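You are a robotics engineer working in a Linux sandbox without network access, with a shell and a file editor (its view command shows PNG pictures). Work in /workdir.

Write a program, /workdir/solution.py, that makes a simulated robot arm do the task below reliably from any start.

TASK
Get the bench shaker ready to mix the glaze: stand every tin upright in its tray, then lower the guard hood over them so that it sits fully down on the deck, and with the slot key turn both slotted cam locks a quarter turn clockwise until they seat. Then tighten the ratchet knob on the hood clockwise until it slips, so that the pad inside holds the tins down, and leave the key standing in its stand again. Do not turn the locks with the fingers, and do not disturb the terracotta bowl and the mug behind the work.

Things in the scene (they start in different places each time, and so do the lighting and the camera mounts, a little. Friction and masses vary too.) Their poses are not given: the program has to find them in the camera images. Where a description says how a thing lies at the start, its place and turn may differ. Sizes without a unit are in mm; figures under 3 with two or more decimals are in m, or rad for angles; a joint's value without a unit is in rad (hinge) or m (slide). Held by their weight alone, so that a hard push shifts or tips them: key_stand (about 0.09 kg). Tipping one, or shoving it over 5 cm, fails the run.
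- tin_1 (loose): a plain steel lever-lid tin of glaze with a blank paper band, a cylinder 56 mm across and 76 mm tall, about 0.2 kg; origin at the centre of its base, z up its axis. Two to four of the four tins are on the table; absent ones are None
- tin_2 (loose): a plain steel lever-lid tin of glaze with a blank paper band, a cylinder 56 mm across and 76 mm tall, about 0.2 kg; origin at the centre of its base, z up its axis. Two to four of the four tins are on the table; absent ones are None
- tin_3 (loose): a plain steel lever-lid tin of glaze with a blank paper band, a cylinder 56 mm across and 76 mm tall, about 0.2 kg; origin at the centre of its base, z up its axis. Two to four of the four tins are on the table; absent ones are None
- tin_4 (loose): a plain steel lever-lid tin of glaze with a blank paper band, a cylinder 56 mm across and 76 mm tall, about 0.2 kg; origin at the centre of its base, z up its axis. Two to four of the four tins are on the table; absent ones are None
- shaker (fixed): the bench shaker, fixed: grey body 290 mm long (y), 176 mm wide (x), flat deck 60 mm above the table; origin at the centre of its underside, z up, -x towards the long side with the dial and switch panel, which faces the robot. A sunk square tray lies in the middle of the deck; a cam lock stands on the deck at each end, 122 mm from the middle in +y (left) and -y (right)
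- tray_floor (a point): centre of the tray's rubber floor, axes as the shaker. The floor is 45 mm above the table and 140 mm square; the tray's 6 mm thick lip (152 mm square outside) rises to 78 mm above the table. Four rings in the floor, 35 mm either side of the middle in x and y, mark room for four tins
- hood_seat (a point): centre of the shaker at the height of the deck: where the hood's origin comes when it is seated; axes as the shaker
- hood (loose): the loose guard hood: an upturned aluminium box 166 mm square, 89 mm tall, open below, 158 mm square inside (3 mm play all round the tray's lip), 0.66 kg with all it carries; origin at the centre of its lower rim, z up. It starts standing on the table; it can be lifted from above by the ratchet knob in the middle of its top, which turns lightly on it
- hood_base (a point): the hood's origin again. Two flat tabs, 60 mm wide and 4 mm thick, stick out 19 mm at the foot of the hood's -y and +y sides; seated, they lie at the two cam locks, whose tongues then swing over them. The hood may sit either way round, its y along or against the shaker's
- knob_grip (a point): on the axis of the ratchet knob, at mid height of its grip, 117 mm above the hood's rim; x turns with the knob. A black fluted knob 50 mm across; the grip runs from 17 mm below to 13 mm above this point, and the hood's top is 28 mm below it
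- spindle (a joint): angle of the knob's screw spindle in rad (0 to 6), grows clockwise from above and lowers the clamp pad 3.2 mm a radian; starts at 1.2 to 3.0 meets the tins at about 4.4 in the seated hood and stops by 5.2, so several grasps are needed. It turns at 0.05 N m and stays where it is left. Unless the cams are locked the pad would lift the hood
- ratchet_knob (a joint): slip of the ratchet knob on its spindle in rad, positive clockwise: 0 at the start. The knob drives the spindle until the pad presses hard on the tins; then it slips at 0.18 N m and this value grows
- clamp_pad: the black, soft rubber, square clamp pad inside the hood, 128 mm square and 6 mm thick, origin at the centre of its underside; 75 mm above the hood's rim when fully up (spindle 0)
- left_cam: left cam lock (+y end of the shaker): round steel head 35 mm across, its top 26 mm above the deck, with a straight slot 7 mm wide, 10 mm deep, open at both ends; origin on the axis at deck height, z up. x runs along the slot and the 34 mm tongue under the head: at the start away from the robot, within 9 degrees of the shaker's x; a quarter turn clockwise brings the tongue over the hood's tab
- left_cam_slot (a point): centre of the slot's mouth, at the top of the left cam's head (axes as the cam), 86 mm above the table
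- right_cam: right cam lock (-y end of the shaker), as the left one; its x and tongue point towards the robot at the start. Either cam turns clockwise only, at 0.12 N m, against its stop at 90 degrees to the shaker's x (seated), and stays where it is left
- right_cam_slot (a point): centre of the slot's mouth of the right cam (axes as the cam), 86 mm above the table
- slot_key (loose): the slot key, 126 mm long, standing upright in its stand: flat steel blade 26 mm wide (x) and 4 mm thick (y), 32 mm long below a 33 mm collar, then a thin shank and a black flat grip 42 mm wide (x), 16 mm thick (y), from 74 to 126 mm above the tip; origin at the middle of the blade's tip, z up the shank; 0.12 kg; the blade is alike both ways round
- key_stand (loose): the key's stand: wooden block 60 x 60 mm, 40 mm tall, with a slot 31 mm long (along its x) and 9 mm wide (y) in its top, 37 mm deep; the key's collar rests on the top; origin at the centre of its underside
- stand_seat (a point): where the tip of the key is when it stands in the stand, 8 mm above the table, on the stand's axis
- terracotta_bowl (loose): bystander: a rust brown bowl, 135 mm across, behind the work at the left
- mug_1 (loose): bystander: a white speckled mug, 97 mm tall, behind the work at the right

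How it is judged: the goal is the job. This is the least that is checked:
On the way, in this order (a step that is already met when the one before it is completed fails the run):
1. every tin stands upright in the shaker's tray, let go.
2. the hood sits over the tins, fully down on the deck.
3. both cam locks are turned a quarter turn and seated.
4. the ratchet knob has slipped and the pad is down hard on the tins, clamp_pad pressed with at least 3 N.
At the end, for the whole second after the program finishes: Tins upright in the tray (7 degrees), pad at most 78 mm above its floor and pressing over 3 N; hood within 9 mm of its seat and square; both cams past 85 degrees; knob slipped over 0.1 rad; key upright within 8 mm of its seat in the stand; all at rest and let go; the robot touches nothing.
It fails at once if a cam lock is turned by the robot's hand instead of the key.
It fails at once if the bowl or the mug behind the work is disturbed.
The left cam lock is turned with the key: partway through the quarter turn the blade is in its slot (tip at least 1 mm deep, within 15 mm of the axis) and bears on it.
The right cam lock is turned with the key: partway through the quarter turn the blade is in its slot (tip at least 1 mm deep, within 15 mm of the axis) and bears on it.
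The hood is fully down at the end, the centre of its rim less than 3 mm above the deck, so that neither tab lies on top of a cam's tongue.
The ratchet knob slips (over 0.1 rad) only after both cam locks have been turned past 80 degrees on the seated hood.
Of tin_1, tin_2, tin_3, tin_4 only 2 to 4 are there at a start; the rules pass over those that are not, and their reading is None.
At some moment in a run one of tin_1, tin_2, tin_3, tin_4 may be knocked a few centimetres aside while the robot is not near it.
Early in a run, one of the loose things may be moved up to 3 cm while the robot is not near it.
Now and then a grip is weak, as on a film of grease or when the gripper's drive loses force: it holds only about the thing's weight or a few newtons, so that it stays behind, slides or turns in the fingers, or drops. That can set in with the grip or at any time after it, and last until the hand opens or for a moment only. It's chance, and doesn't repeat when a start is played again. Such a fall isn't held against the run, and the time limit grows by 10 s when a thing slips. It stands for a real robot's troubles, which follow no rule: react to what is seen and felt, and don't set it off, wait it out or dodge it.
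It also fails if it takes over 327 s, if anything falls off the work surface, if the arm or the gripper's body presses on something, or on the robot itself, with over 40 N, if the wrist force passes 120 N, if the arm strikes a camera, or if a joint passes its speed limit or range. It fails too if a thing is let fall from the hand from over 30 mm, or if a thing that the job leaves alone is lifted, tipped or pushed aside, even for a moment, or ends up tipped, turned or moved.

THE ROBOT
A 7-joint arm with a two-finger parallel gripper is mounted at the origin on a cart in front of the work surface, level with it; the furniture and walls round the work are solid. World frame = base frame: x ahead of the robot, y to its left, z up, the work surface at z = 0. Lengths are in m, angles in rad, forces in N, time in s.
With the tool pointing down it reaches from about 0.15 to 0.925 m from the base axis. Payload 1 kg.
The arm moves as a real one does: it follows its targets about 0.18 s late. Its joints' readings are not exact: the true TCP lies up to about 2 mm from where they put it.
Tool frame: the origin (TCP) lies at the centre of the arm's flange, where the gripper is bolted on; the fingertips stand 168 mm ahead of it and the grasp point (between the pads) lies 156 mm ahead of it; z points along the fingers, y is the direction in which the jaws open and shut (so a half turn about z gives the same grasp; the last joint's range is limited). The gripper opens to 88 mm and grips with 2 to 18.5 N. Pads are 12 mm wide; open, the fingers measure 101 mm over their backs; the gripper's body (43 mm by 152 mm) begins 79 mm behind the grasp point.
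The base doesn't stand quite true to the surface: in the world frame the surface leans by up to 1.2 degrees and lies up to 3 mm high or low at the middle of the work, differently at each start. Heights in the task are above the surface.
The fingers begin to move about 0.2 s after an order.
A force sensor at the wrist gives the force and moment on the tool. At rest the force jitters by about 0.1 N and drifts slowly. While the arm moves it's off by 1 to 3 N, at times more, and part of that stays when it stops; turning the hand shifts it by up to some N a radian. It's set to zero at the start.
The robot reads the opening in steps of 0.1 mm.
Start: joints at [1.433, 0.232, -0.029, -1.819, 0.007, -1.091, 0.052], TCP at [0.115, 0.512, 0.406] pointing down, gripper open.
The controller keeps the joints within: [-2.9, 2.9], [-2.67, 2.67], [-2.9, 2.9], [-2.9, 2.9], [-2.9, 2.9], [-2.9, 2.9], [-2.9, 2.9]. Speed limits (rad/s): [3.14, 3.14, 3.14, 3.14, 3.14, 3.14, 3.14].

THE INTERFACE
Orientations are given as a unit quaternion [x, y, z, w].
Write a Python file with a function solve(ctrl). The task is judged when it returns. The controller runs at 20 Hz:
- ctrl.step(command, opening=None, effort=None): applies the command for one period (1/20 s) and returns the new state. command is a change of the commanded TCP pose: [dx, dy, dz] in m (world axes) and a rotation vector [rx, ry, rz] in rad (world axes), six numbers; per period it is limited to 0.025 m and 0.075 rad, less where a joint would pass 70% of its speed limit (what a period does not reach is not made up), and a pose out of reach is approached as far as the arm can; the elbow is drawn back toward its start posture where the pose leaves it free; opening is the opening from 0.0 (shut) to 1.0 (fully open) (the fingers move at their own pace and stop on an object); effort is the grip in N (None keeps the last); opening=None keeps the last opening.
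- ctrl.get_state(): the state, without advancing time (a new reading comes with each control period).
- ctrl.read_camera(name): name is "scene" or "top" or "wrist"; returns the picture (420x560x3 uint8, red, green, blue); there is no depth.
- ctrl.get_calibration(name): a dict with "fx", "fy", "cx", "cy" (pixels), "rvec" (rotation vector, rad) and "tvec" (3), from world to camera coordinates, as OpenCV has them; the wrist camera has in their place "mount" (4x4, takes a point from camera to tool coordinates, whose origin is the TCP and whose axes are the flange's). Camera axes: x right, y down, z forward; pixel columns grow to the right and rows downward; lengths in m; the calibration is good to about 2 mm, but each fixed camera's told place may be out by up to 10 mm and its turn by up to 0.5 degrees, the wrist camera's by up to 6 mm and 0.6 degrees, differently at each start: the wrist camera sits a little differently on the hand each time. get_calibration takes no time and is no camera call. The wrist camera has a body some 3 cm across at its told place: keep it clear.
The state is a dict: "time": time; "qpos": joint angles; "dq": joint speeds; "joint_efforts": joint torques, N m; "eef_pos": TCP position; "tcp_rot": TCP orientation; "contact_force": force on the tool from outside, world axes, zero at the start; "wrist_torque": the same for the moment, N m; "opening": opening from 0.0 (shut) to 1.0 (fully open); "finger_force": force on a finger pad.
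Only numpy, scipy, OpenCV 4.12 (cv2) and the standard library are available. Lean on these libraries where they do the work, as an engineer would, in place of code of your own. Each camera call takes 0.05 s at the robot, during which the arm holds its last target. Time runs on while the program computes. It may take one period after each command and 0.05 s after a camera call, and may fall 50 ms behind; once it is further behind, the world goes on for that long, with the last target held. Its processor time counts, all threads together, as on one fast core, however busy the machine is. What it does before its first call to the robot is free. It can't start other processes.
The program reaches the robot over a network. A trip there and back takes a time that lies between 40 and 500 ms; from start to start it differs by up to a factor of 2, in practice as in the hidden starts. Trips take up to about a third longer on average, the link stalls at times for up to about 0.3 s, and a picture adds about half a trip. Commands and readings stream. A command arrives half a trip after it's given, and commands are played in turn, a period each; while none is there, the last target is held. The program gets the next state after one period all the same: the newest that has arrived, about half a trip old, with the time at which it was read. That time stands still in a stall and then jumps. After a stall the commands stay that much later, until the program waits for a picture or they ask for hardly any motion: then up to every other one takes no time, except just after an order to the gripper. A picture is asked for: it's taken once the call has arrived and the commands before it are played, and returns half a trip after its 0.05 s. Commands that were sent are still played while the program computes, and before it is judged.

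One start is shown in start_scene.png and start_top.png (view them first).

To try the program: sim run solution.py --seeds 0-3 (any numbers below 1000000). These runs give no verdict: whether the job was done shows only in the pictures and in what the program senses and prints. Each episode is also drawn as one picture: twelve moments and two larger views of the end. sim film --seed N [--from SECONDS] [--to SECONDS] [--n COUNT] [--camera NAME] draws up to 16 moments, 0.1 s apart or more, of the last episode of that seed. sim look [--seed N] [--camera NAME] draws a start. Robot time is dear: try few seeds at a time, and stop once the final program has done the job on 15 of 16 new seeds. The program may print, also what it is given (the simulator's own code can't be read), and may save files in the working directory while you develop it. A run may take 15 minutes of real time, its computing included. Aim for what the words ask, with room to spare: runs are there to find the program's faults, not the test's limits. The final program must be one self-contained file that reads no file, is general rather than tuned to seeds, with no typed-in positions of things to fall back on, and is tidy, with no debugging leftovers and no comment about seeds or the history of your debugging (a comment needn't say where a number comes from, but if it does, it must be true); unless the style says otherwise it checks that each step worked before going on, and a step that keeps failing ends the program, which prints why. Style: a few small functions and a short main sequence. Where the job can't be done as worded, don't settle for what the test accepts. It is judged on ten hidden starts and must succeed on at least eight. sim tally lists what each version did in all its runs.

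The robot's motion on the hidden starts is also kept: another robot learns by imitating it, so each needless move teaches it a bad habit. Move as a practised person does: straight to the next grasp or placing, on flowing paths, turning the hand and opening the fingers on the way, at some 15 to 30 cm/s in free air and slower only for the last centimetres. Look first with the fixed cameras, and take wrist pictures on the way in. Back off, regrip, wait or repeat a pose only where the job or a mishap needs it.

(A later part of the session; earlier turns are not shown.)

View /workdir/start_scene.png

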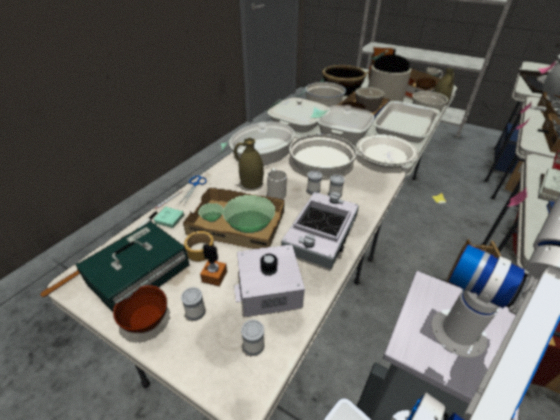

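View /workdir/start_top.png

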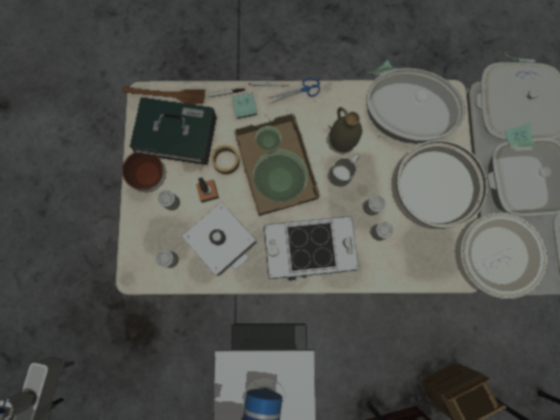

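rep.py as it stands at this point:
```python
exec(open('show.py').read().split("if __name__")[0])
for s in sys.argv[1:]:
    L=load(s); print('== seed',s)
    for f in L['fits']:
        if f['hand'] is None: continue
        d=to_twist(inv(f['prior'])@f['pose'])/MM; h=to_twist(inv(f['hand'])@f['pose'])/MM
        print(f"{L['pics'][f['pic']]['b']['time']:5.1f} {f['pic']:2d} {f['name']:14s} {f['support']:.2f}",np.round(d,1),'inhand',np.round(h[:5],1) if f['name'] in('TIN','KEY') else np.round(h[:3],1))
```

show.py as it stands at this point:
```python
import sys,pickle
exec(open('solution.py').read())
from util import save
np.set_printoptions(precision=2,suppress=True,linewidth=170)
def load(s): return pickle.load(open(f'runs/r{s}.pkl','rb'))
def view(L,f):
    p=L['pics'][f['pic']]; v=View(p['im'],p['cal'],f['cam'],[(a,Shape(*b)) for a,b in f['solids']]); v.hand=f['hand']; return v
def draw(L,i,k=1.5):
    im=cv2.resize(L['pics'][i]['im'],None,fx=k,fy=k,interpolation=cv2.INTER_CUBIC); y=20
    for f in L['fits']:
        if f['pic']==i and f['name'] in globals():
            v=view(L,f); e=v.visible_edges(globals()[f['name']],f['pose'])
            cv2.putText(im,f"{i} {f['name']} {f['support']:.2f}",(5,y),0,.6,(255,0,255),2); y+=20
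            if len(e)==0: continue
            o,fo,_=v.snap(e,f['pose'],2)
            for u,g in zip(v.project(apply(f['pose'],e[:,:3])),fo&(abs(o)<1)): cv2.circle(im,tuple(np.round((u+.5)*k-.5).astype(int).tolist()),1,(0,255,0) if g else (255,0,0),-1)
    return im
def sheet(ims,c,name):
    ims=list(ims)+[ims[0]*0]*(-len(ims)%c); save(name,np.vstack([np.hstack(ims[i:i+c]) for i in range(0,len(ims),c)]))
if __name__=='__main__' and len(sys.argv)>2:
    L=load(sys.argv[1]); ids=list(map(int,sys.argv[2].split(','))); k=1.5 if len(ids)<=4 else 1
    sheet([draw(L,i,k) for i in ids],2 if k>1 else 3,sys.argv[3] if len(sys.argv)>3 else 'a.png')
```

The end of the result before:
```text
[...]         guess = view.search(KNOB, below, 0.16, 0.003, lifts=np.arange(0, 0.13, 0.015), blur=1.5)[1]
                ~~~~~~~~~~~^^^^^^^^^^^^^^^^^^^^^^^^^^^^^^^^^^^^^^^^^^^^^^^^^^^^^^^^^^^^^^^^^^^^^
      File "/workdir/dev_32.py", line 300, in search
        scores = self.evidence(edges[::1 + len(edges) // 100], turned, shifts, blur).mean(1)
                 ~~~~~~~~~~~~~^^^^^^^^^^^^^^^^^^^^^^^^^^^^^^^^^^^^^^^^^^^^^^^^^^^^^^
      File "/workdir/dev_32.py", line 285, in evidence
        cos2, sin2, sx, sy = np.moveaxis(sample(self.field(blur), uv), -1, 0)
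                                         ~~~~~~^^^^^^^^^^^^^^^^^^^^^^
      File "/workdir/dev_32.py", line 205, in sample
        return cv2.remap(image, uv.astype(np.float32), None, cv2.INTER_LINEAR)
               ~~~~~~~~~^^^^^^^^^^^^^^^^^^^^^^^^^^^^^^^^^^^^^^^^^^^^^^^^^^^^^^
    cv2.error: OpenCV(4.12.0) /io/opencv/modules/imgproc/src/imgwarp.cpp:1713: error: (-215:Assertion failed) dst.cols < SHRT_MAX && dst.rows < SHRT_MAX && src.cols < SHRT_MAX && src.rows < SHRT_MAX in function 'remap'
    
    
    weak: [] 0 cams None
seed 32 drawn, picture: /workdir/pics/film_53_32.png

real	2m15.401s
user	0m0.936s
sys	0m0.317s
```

```bash
cd /workdir; wc -l solution.py; python3 rep.py 6 32 15; python3 show.py 6 9,10,11,12 a.png; python3 show.py 32 3,11,12,13 b.png; python3 - <<'E'
exec(open('show.py').read())
L=load(6)
for c,o,s in L['steps']:
    if abs(s['contact_force'][2])>6: print(round(s['time'],2),s['eef_pos']*1000,s['contact_force'],round(s['opening']*88,1),round(s['finger_force'],1))
L=load(15)
for c,o,s in L['steps']:
    if 29.5<s['time']<30.7: print(round(s['time'],2),s['eef_pos']*1000,s['contact_force'],round(s['opening']*88,1),round(s['finger_force'],1))
E
```

View /workdir/a.png

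View /workdir/b.png

```text
1123 solution.py
== seed 6
  0.7  2 PADS           0.89 [ 0.5 -2.6  5.   1.5  3.3  0.9] inhand [ 0.5 -2.6  5. ]
  2.6  3 TIN            0.92 [-1.4 -1.   1.7  2.7  6.   1.4] inhand [   2.7  -13.4 -154.7    7.2    3.5]
  6.4  4 TIN            0.92 [-0.5  1.   0.9 11.   3.3  0.2] inhand [ -0.5   1.  -57.1  11.    3.3]
  6.4  4 SHAKER         0.96 [-2.6  0.6  4.   5.8  8.1  3.6] inhand [  46.5    2.2 -160.5]
  7.8  5 TIN            0.80 [ 1.2 -0.4 -0.1  1.3  3.1  0.5] inhand [ -0.2   0.6 -58.2  11.4   7.9]
  7.8  5 SHAKER         0.95 [ 0.  -0.2  0.1  2.1  2.  -0.5] inhand [  47.8    1.3 -103.2]
 10.4  6 TIN            0.96 [ 0.4  0.4 -0.8 -0.6  2.5  1.2] inhand [   0.2   -0.5 -159.7    0.     3.6]
 15.2  7 TIN            0.93 [ 0.4  0.1  1.4 -3.   2.6  1.7] inhand [  0.4   0.1 -56.6  -3.    2.6]
 15.2  7 SHAKER         0.94 [ 0.9 -0.1 -0.2  0.9  1.1 -0.1] inhand [  -0.6  -48.9 -165. ]
 16.6  8 TIN            0.85 [  0.3   0.3  -0.6 -13.4  -1.1   2.1] inhand [  0.4  -0.7 -58.3 -17.8   2.7]
 16.6  8 SHAKER         0.98 [-0.  -0.2 -0.  -0.7  2.5 -0.3] inhand [   0.1  -50.9 -102.5]
 19.7  9 TIN            0.94 [-0.7 -0.2  0.1 -0.8  0.6  0.2] inhand [  -1.7    0.9 -158.3    0.1    1.1]
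 25.8 10 TIN            0.49 [  0.1   0.5   1.5  12.9 -13.2  -1.8] inhand [  0.1   0.5 -56.5  12.9 -13.2]
 25.8 10 TIN            0.49 [  0.4   0.6  -0.4   4.  -17.4   2.8] inhand [  1.7  -0.7 -55.4   4.  -17.4]
 25.8 10 TIN            0.76 [-0.1 -1.  -0.4 -7.6  4.8 -7. ] inhand [-27.   -1.  -64.6  -8.8 388.8]
 25.8 10 SHAKER         0.86 [ 0.3  0.3 -0.3 -0.3 -0.6  0.5] inhand [  36.3   -9.4 -178.7]
 28.3 11 TIN            0.44 [-0.2  0.2 -1.8 -0.8 -5.9 -0.9] inhand [-33.3  -4.  -93.3 -16.6 372. ]
== seed 32
  0.7  2 PADS           0.90 [ 1.6  0.1  3.2  2.3 -0.2 -5.4] inhand [1.6 0.1 3.2]
  2.6  3 TIN            0.66 [-0.5 -1.2 -2.1  0.5 -1.4 -3.9] inhand [ -22.3  -18.  -158.7    1.1   -0. ]
  7.9  4 TIN            0.92 [-0.1 -0.   1.2 -5.7 -0.5 10.2] inhand [ -0.1  -0.  -56.8  -5.7  -0.5]
  7.9  4 SHAKER         0.94 [ -2.1 -16.2   0.3  -0.1 -10.9   3.7] inhand [  35.9  -10.4 -164.5]
  9.4  5 TIN            0.89 [ 0.1 -0.3 -1.1 -3.3  0.8 -4.7] inhand [ -0.3   0.4 -58.2  -7.5   1.7]
  9.4  5 SHAKER         0.92 [ 0.1  0.   0.2  2.   1.3 -0.6] inhand [  49.1    1.  -102. ]
 11.0  6 TIN            0.89 [-2.9 -2.3 -3.8  2.1  0.6 -3.4] inhand [  -3.6  -16.1 -162.     4.4    2.2]
 14.9  7 TIN            0.89 [ 0.4  0.2  2.4 -1.1  2.4  5.8] inhand [  0.4   0.2 -55.6  -1.1   2.4]
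 14.9  7 SHAKER         0.90 [ 1.   0.8 -0.4  3.4 -3.7  0.8] inhand [  -1.9  -47.8 -164.5]
 16.4  8 TIN            0.92 [ 0.2 -0.2 -1.2 -3.7 -0.5  5. ] inhand [  0.1  -0.6 -57.2  -7.3   1.6]
 16.4  8 SHAKER         0.96 [-0.1 -0.2 -0.1 -2.   0.7  0.4] inhand [   0.3  -50.3 -100.9]
 18.5  9 TIN            0.89 [ 1.2 -0.6 -3.   1.7 -0.9 -5.1] inhand [   6.6   -5.9 -160.2    3.7    2.4]
 22.9 10 TIN            0.93 [-0.2 -0.2  1.9 -3.9  0.1  4.7] inhand [ -0.2  -0.2 -56.1  -3.9   0.1]
 22.9 10 SHAKER         0.97 [ 0.3  0.1 -0.4 -0.4 -1.3 -0.1] inhand [  49.2    0.8 -165.3]
 24.3 11 TIN            0.91 [ 0.2  0.2 -0.9  0.2  1.   2.8] inhand [ -0.1   0.2 -57.7  -4.2   2.4]
 24.3 11 SHAKER         0.96 [ 0.3 -0.1 -0.3 -0.7 -1.2  0.2] inhand [  49.4    0.2 -102.2]
 26.4 12 HOOD           0.55 [ -1.4  -1.    0.9  -5.5  -2.7 -45.9] inhand [  13.1    9.6 -184.1]
== seed 15
  0.7  2 PADS           0.87 [ 1.6  4.6  4.5  3.8  4.7 -5.3] inhand [1.6 4.6 4.5]
  2.6  3 TIN            0.82 [ 0.7  0.9  2.8  3.1  1.6 -3.1] inhand [ -10.2  -13.6 -153.     4.6   -0.6]
  6.3  4 TIN            0.89 [-0.1  0.6 -1.1 -0.2 -5.4 -5.1] inhand [ -0.1   0.6 -59.1  -0.2  -5.4]
  6.3  4 SHAKER         0.94 [-0.9 -6.1 -0.6 14.   1.4 18.9] inhand [  42.7   -4.3 -165.3]
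  7.8  5 TIN            0.78 [ 0.6 -0.1 -0.5 -3.1  4.  -2.6] inhand [ -0.3   0.4 -60.   -4.2   0.8]
  7.8  5 SHAKER         0.96 [ 0.3  0.3  0.4  4.3 -1.  -0.1] inhand [  49.1    0.2 -104. ]
 10.4  6 TIN            0.86 [-0.2  0.1 -1.8  0.4  2.  -1.7] inhand [  13.7  -24.7 -162.9    1.9    3.6]
 15.3  7 TIN            0.89 [ 0.   0.5  1.8 -0.1  4.4 -2.5] inhand [  0.    0.5 -56.2  -0.1   4.4]
 15.3  7 SHAKER         0.93 [ 0.8  0.9 -0.1  5.9  1.9 -0.2] inhand [  -1.7  -47.8 -165. ]
 16.8  8 TIN            0.88 [ 0.6  0.3 -0.8 -3.9 -4.3 -0.7] inhand [  0.6  -0.1 -58.1  -4.8  -2.2]
 16.8  8 SHAKER         0.94 [ 0.2 -0.1 -0.1 -0.   1.7 -0.1] inhand [  -0.   -49.9 -102.4]
 19.0  9 HOOD           0.70 [ 0.   0.   0.4  0.2 -7.   0.8] inhand [  12.5    1.6 -184.2]
 24.0 10 HOOD           0.75 [-0.2 -1.2  0.5 -5.2  0.  -1.6] inhand [  -1.2    0.2 -113.5]
 24.0 10 HOOD           0.92 [-0.4  1.2  0.3  3.4  4.2 -2. ] inhand [  -1.3    0.4 -113.7]
 24.0 10 SHAKER         0.88 [ 0.   0.5 -0.1  1.6 -0.1 -0.2] inhand [  -1.1    0.4 -216.6]
 26.1 11 HOOD           0.84 [ 0.6  1.2  0.1  1.7 -1.9  3. ] inhand [   0.3   -1.4 -114.3]
 28.5 12 STAND_WITH_KEY 0.95 [ 0.6 -1.3 -1.2 -2.   0.5 47.4] inhand [  -0.1    1.6 -190.1]
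 31.4 13 STAND_WITH_KEY 0.96 [ -0.1  -0.4  -1.  -12.2   2.6   2.1] inhand [  -0.6   -1.  -196. ]
 36.1 14 KEY            0.81 [-0.   0.4  0.7  6.4 -2.6 -0.5] inhand [  -0.     0.4 -102.3    6.4   -2.6]
 43.4 15 KEY            0.84 [-0.6 -0.   0.5  1.6  0.9  0.1] inhand [  -0.6   -0.  -102.5    1.6    0.9]
 50.6 16 KEY            0.82 [-1.3 -0.1  0.1 -0.4  6.7  0.5] inhand [  -1.3   -0.1 -102.9   -0.4    6.7]
 50.6 16 STAND          0.99 [-0.3 -0.   1.1  1.  -0.9 -1.7] inhand [  -0.2    0.1 -157.3]
 52.4 17 KEY            0.85 [ 0.1  0.3  1.  10.2  9.   2.1] inhand [  -1.3    0.3 -102.1   10.5   16.8]
 55.8 18 HOOD           0.89 [-0.4 -0.3 -0.4  1.8 -0.8 -1.4] inhand [   0.1    0.5 -166.7]
24.5 [445.21 187.14 350.16] [-3.7  -6.23 15.39] 55.7 18.5
24.55 [447.56 187.73 347.45] [-2.6  -9.45 25.7 ] 55.7 18.6
24.6 [449.82 188.08 345.29] [ -2.25 -10.44  31.16] 55.9 18.6
24.65 [451.33 188.08 343.25] [ -2.96 -11.4   34.35] 56.4 18.9
24.7 [452.21 188.12 341.53] [ -3.68 -12.6   35.51] 57.1 19.2
24.75 [452.63 187.93 340.3 ] [ -5.19 -12.96  36.33] 57.6 19.3
24.8 [452.78 187.7  339.37] [ -5.51 -13.76  37.53] 58.0 19.5
24.85 [452.96 187.36 338.87] [ -4.94 -13.89  38.43] 58.0 19.6
24.9 [452.92 187.14 338.57] [ -4.63 -13.97  39.22] 58.2 19.6
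24.95 [452.84 186.98 338.31] [ -4.76 -13.89  38.89] 58.3 19.6
25.0 [452.72 186.86 338.15] [ -4.57 -14.06  39.44] 58.3 19.7
25.05 [452.75 186.8  338.06] [ -4.66 -13.84  39.4 ] 58.3 19.7
25.1 [452.77 186.74 338.11] [ -4.55 -13.85  39.5 ] 58.3 19.7
25.15 [452.77 186.71 338.05] [ -4.69 -13.87  39.57] 58.3 19.7
25.2 [452.76 186.65 338.08] [ -4.72 -13.76  39.6 ] 58.3 19.7
25.25 [452.77 186.69 338.07] [ -4.77 -13.9   39.54] 58.3 19.7
25.3 [452.78 186.67 338.08] [ -4.76 -13.9   39.59] 58.3 19.7
25.35 [452.78 186.64 338.08] [ -4.73 -13.85  39.51] 58.3 19.7
25.4 [452.79 186.63 338.09] [ -4.73 -13.77  39.48] 58.3 19.7
25.45 [452.78 186.61 338.05] [ -4.71 -13.75  39.49] 58.3 19.7
25.5 [452.78 186.62 338.07] [ -4.75 -13.8   39.49] 58.3 19.7
25.55 [452.79 186.6  338.07] [ -4.68 -13.79  39.35] 58.3 19.7
25.6 [452.78 186.62 338.07] [ -4.66 -13.76  39.43] 58.3 19.7
25.65 [452.8  186.58 338.08] [ -4.64 -13.74  39.32] 58.3 19.7
26.04 [452.82 186.55 338.08] [ -4.56 -13.73  39.25] 58.3 19.7
26.09 [452.8  186.54 338.05] [ -4.57 -13.76  39.26] 58.3 19.7
26.14 [452.77 186.57 338.04] [ -4.6  -14.02  39.47] 58.3 19.7
26.19 [452.69 186.66 338.03] [ -5.03 -14.17  39.46] 58.3 19.7
26.24 [452.52 187.16 338.03] [ -5.48 -14.59  39.32] 58.3 19.6
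26.29 [451.85 187.93 337.59] [ -5.69 -14.86  38.79] 58.4 19.5
26.34 [450.55 189.43 336.37] [ -4.09 -14.05  35.3 ] 57.9 18.9
26.39 [448.45 191.48 334.88] [ -5.34 -14.61  35.74] 58.2 18.8
26.44 [445.59 194.1  332.94] [ -5.95 -14.86  35.96] 58.8 18.9
26.49 [442.15 197.27 330.68] [ -6.72 -15.14  36.96] 59.6 19.3
26.54 [438.56 200.69 328.32] [ -7.86 -16.07  39.84] 60.4 19.7
26.59 [435.07 204.19 325.93] [ -6.73 -15.87  38.67] 61.1 19.7
26.64 [431.44 207.88 323.27] [ -7.91 -15.55  39.25] 61.9 19.8
26.69 [427.55 211.68 320.3 ] [ -9.77 -15.48  41.18] 62.8 19.9
26.74 [423.59 215.52 317.14] [-10.99 -15.33  41.72] 63.9 20.0
26.79 [419.51 219.51 313.75] [-12.82 -14.87  43.18] 64.9 20.1
26.84 [415.56 223.43 310.06] [-15.69 -14.57  44.56] 66.1 20.3
26.89 [411.98 226.97 306.02] [-16.38 -13.75  44.8 ] 67.5 20.3
26.94 [409.49 230.87 301.49] [-4.03 -7.62 23.94] 63.9 15.5
26.99 [407.01 234.38 295.79] [-16.17  -7.75  40.66] 61.5 28.3
27.04 [404.82 236.27 291.16] [-24.33  -5.68  47.54] 62.2 30.9
27.09 [403.48 237.36 287.91] [-32.47  -4.77  62.64] 61.1 36.9
27.14 [402.02 237.87 285.27] [-41.85  -4.28  70.57] 61.4 41.5
27.19 [399.92 237.35 281.77] [-44.69  -6.04  64.  ] 64.8 39.3
27.24 [397.87 235.58 277.44] [-37.92  -9.09  47.52] 68.1 30.7
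29.52 [666.11 210.24 269.14] [ 0.43 -1.2   0.51] 40.0 0.0
29.57 [666.   210.26 268.73] [ 0.36 -1.04  0.22] 40.0 0.0
29.62 [665.91 210.24 268.44] [ 0.45 -1.31  0.35] 40.0 0.0
29.68 [665.78 210.17 268.22] [ 0.49 -1.37  0.38] 36.0 0.0
29.73 [665.62 210.17 267.93] [ 0.56 -1.3   0.42] 28.4 0.0
29.77 [665.47 210.12 267.73] [ 0.5  -1.27  0.34] 19.8 0.0
29.82 [665.46 210.12 267.65] [ 0.68 -1.21  0.34] 15.8 18.5
29.88 [665.48 210.13 267.65] [ 0.66 -1.22  0.28] 15.8 18.5
29.93 [665.55 210.14 267.64] [ 0.39 -1.12  0.2 ] 15.8 18.5
29.98 [665.63 210.13 267.72] [ 0.42 -1.04  0.02] 15.8 18.5
30.02 [665.73 210.18 267.65] [ 0.5  -1.11  0.14] 15.9 4.9
30.07 [665.81 210.18 267.77] [ 0.44 -1.27  0.08] 15.9 3.3
30.13 [665.99 210.19 268.14] [ 0.55 -1.29  0.15] 15.9 3.2
30.18 [666.07 210.19 268.62] [ 0.63 -1.03  0.06] 15.9 3.2
30.23 [666.01 210.19 270.13] [ 0.49 -1.37 -0.56] 15.9 3.2
30.27 [665.91 210.28 273.96] [ 0.79 -1.25 -0.68] 15.9 3.2
30.33 [666.   210.21 281.58] [ 1.   -1.32 -0.54] 15.9 3.2
30.38 [666.19 210.15 290.34] [ 0.51 -1.26 -0.56] 15.9 3.2
30.43 [666.38 210.18 298.59] [ 1.03 -1.8  -0.04] 15.9 3.2
30.48 [666.57 210.19 309.05] [ 0.52 -1.74 -0.17] 8.1 0.0
30.52 [666.69 210.3  319.8 ] [ 0.63 -1.51 -0.11] 2.8 0.0
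30.58 [666.74 210.44 332.35] [ 0.26 -2.47  0.11] 0.8 0.0
30.62 [666.85 210.53 340.5 ] [ 0.39 -1.92  0.54] 0.4 0.0
30.68 [666.85 210.52 348.92] [ 0.25 -1.51  0.6 ] 0.4 0.0
```

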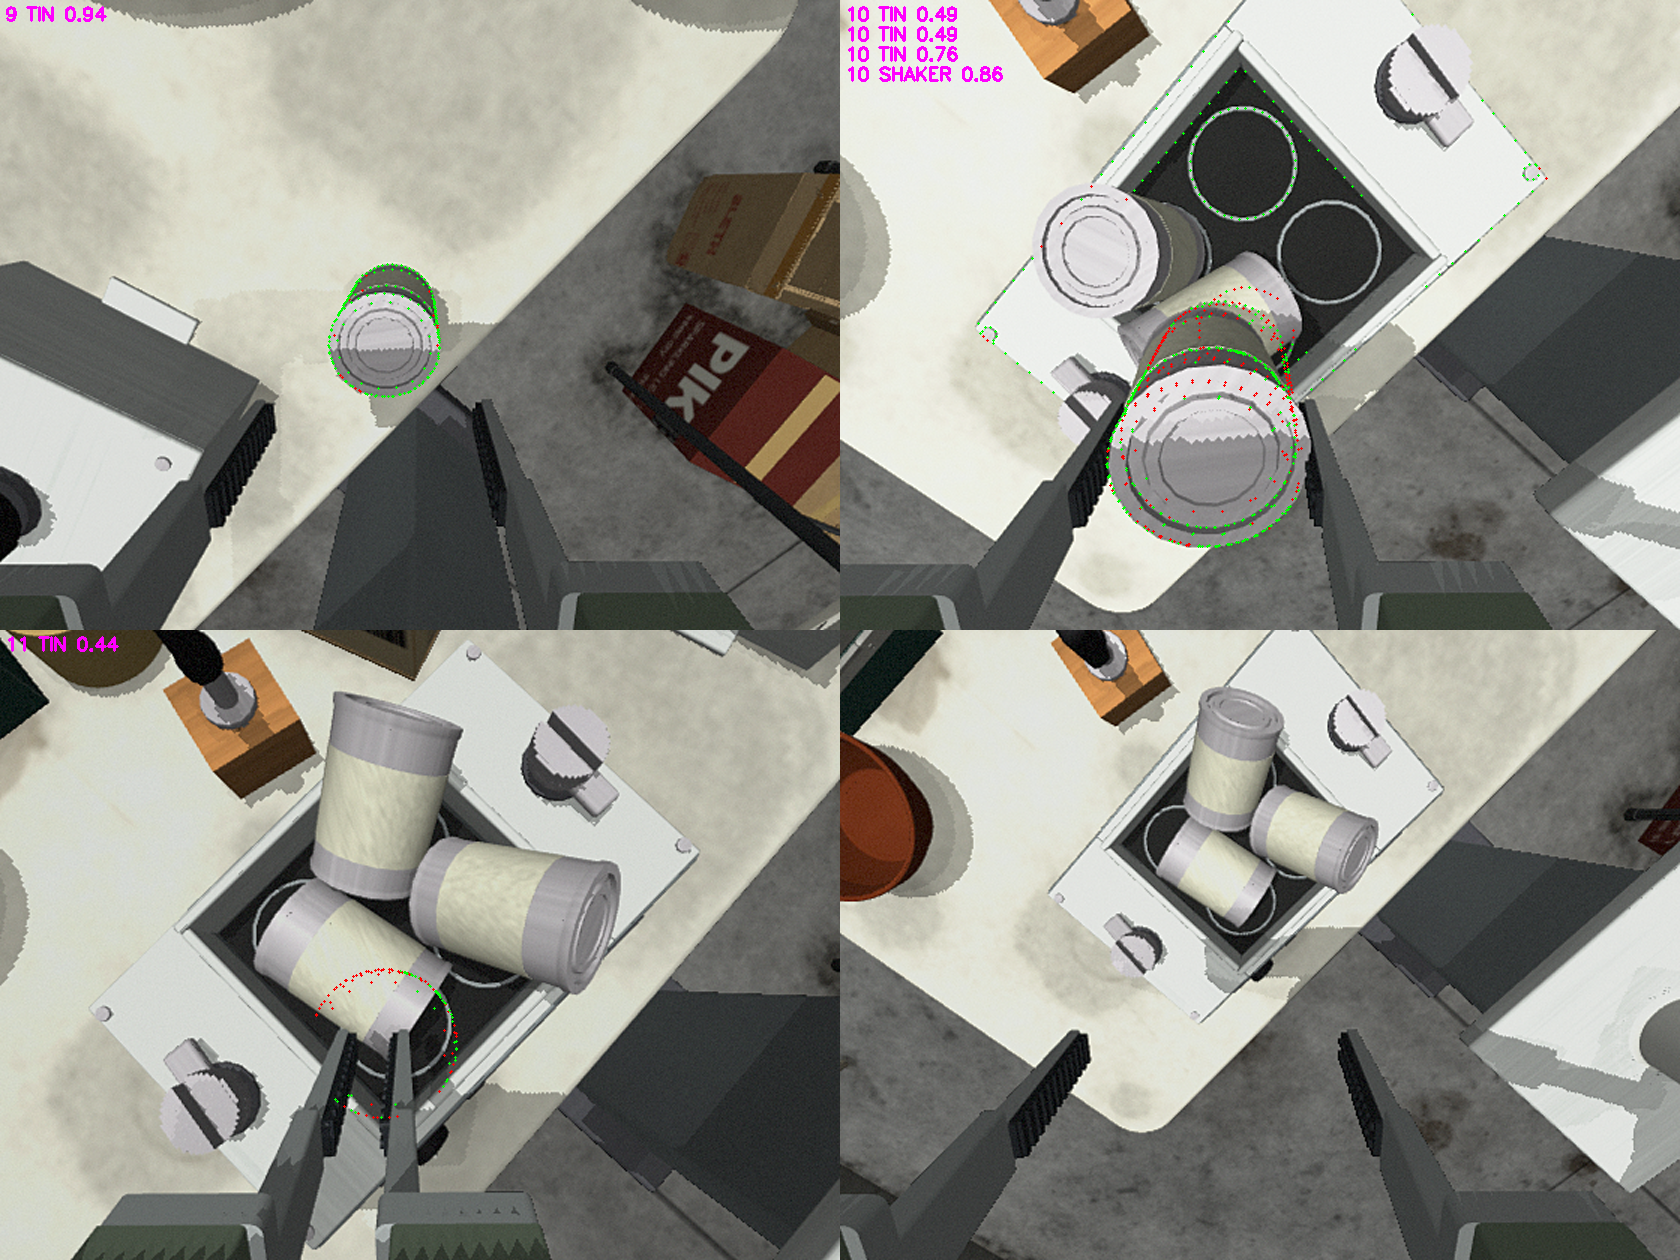

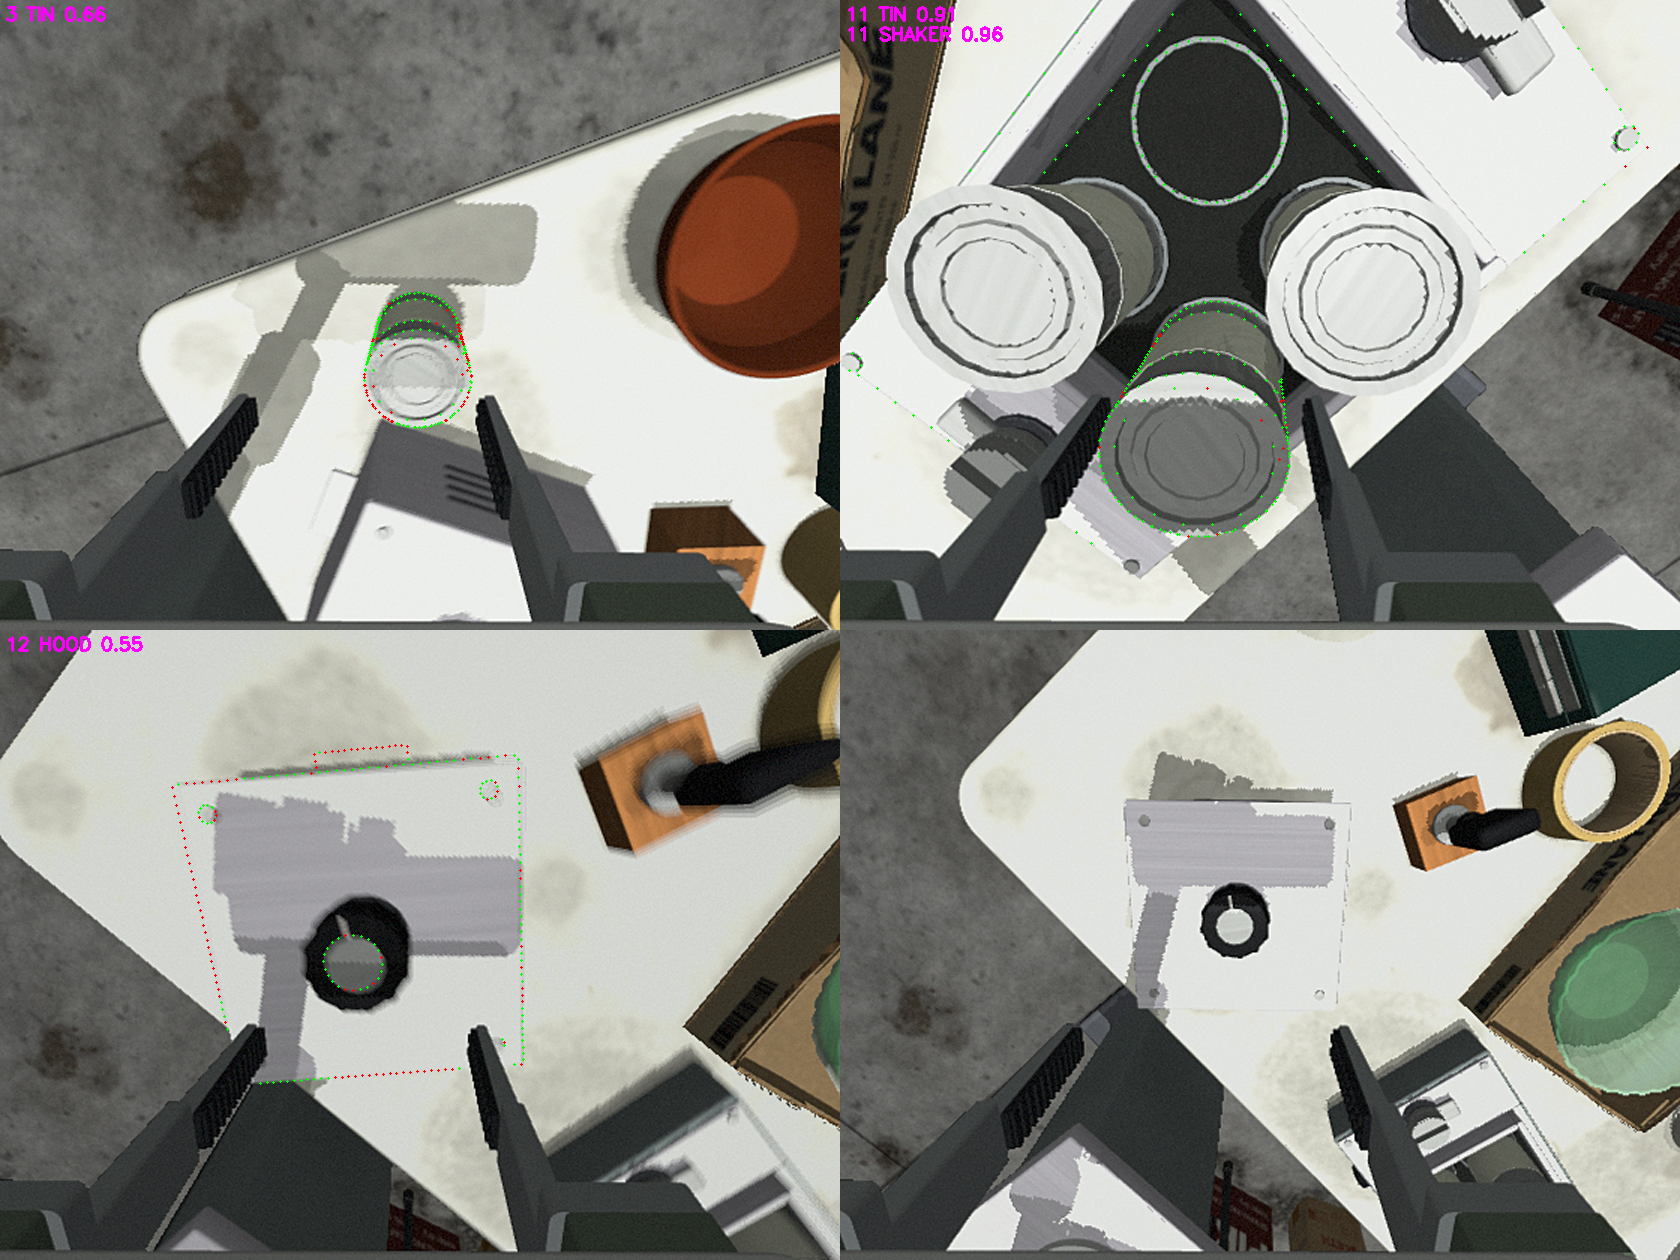

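```bash
cd /workdir; sim film --seed 6 --from 16 --to 25 --n 16 --camera scene; sim film --seed 6 --from 22.6 --to 24.6 --n 12 --camera wrist; python3 show.py 32 0,1,6,7 b.png
```

```text
picture: /workdir/pics/part_0_6.png
picture: /workdir/pics/part_1_6.png
```

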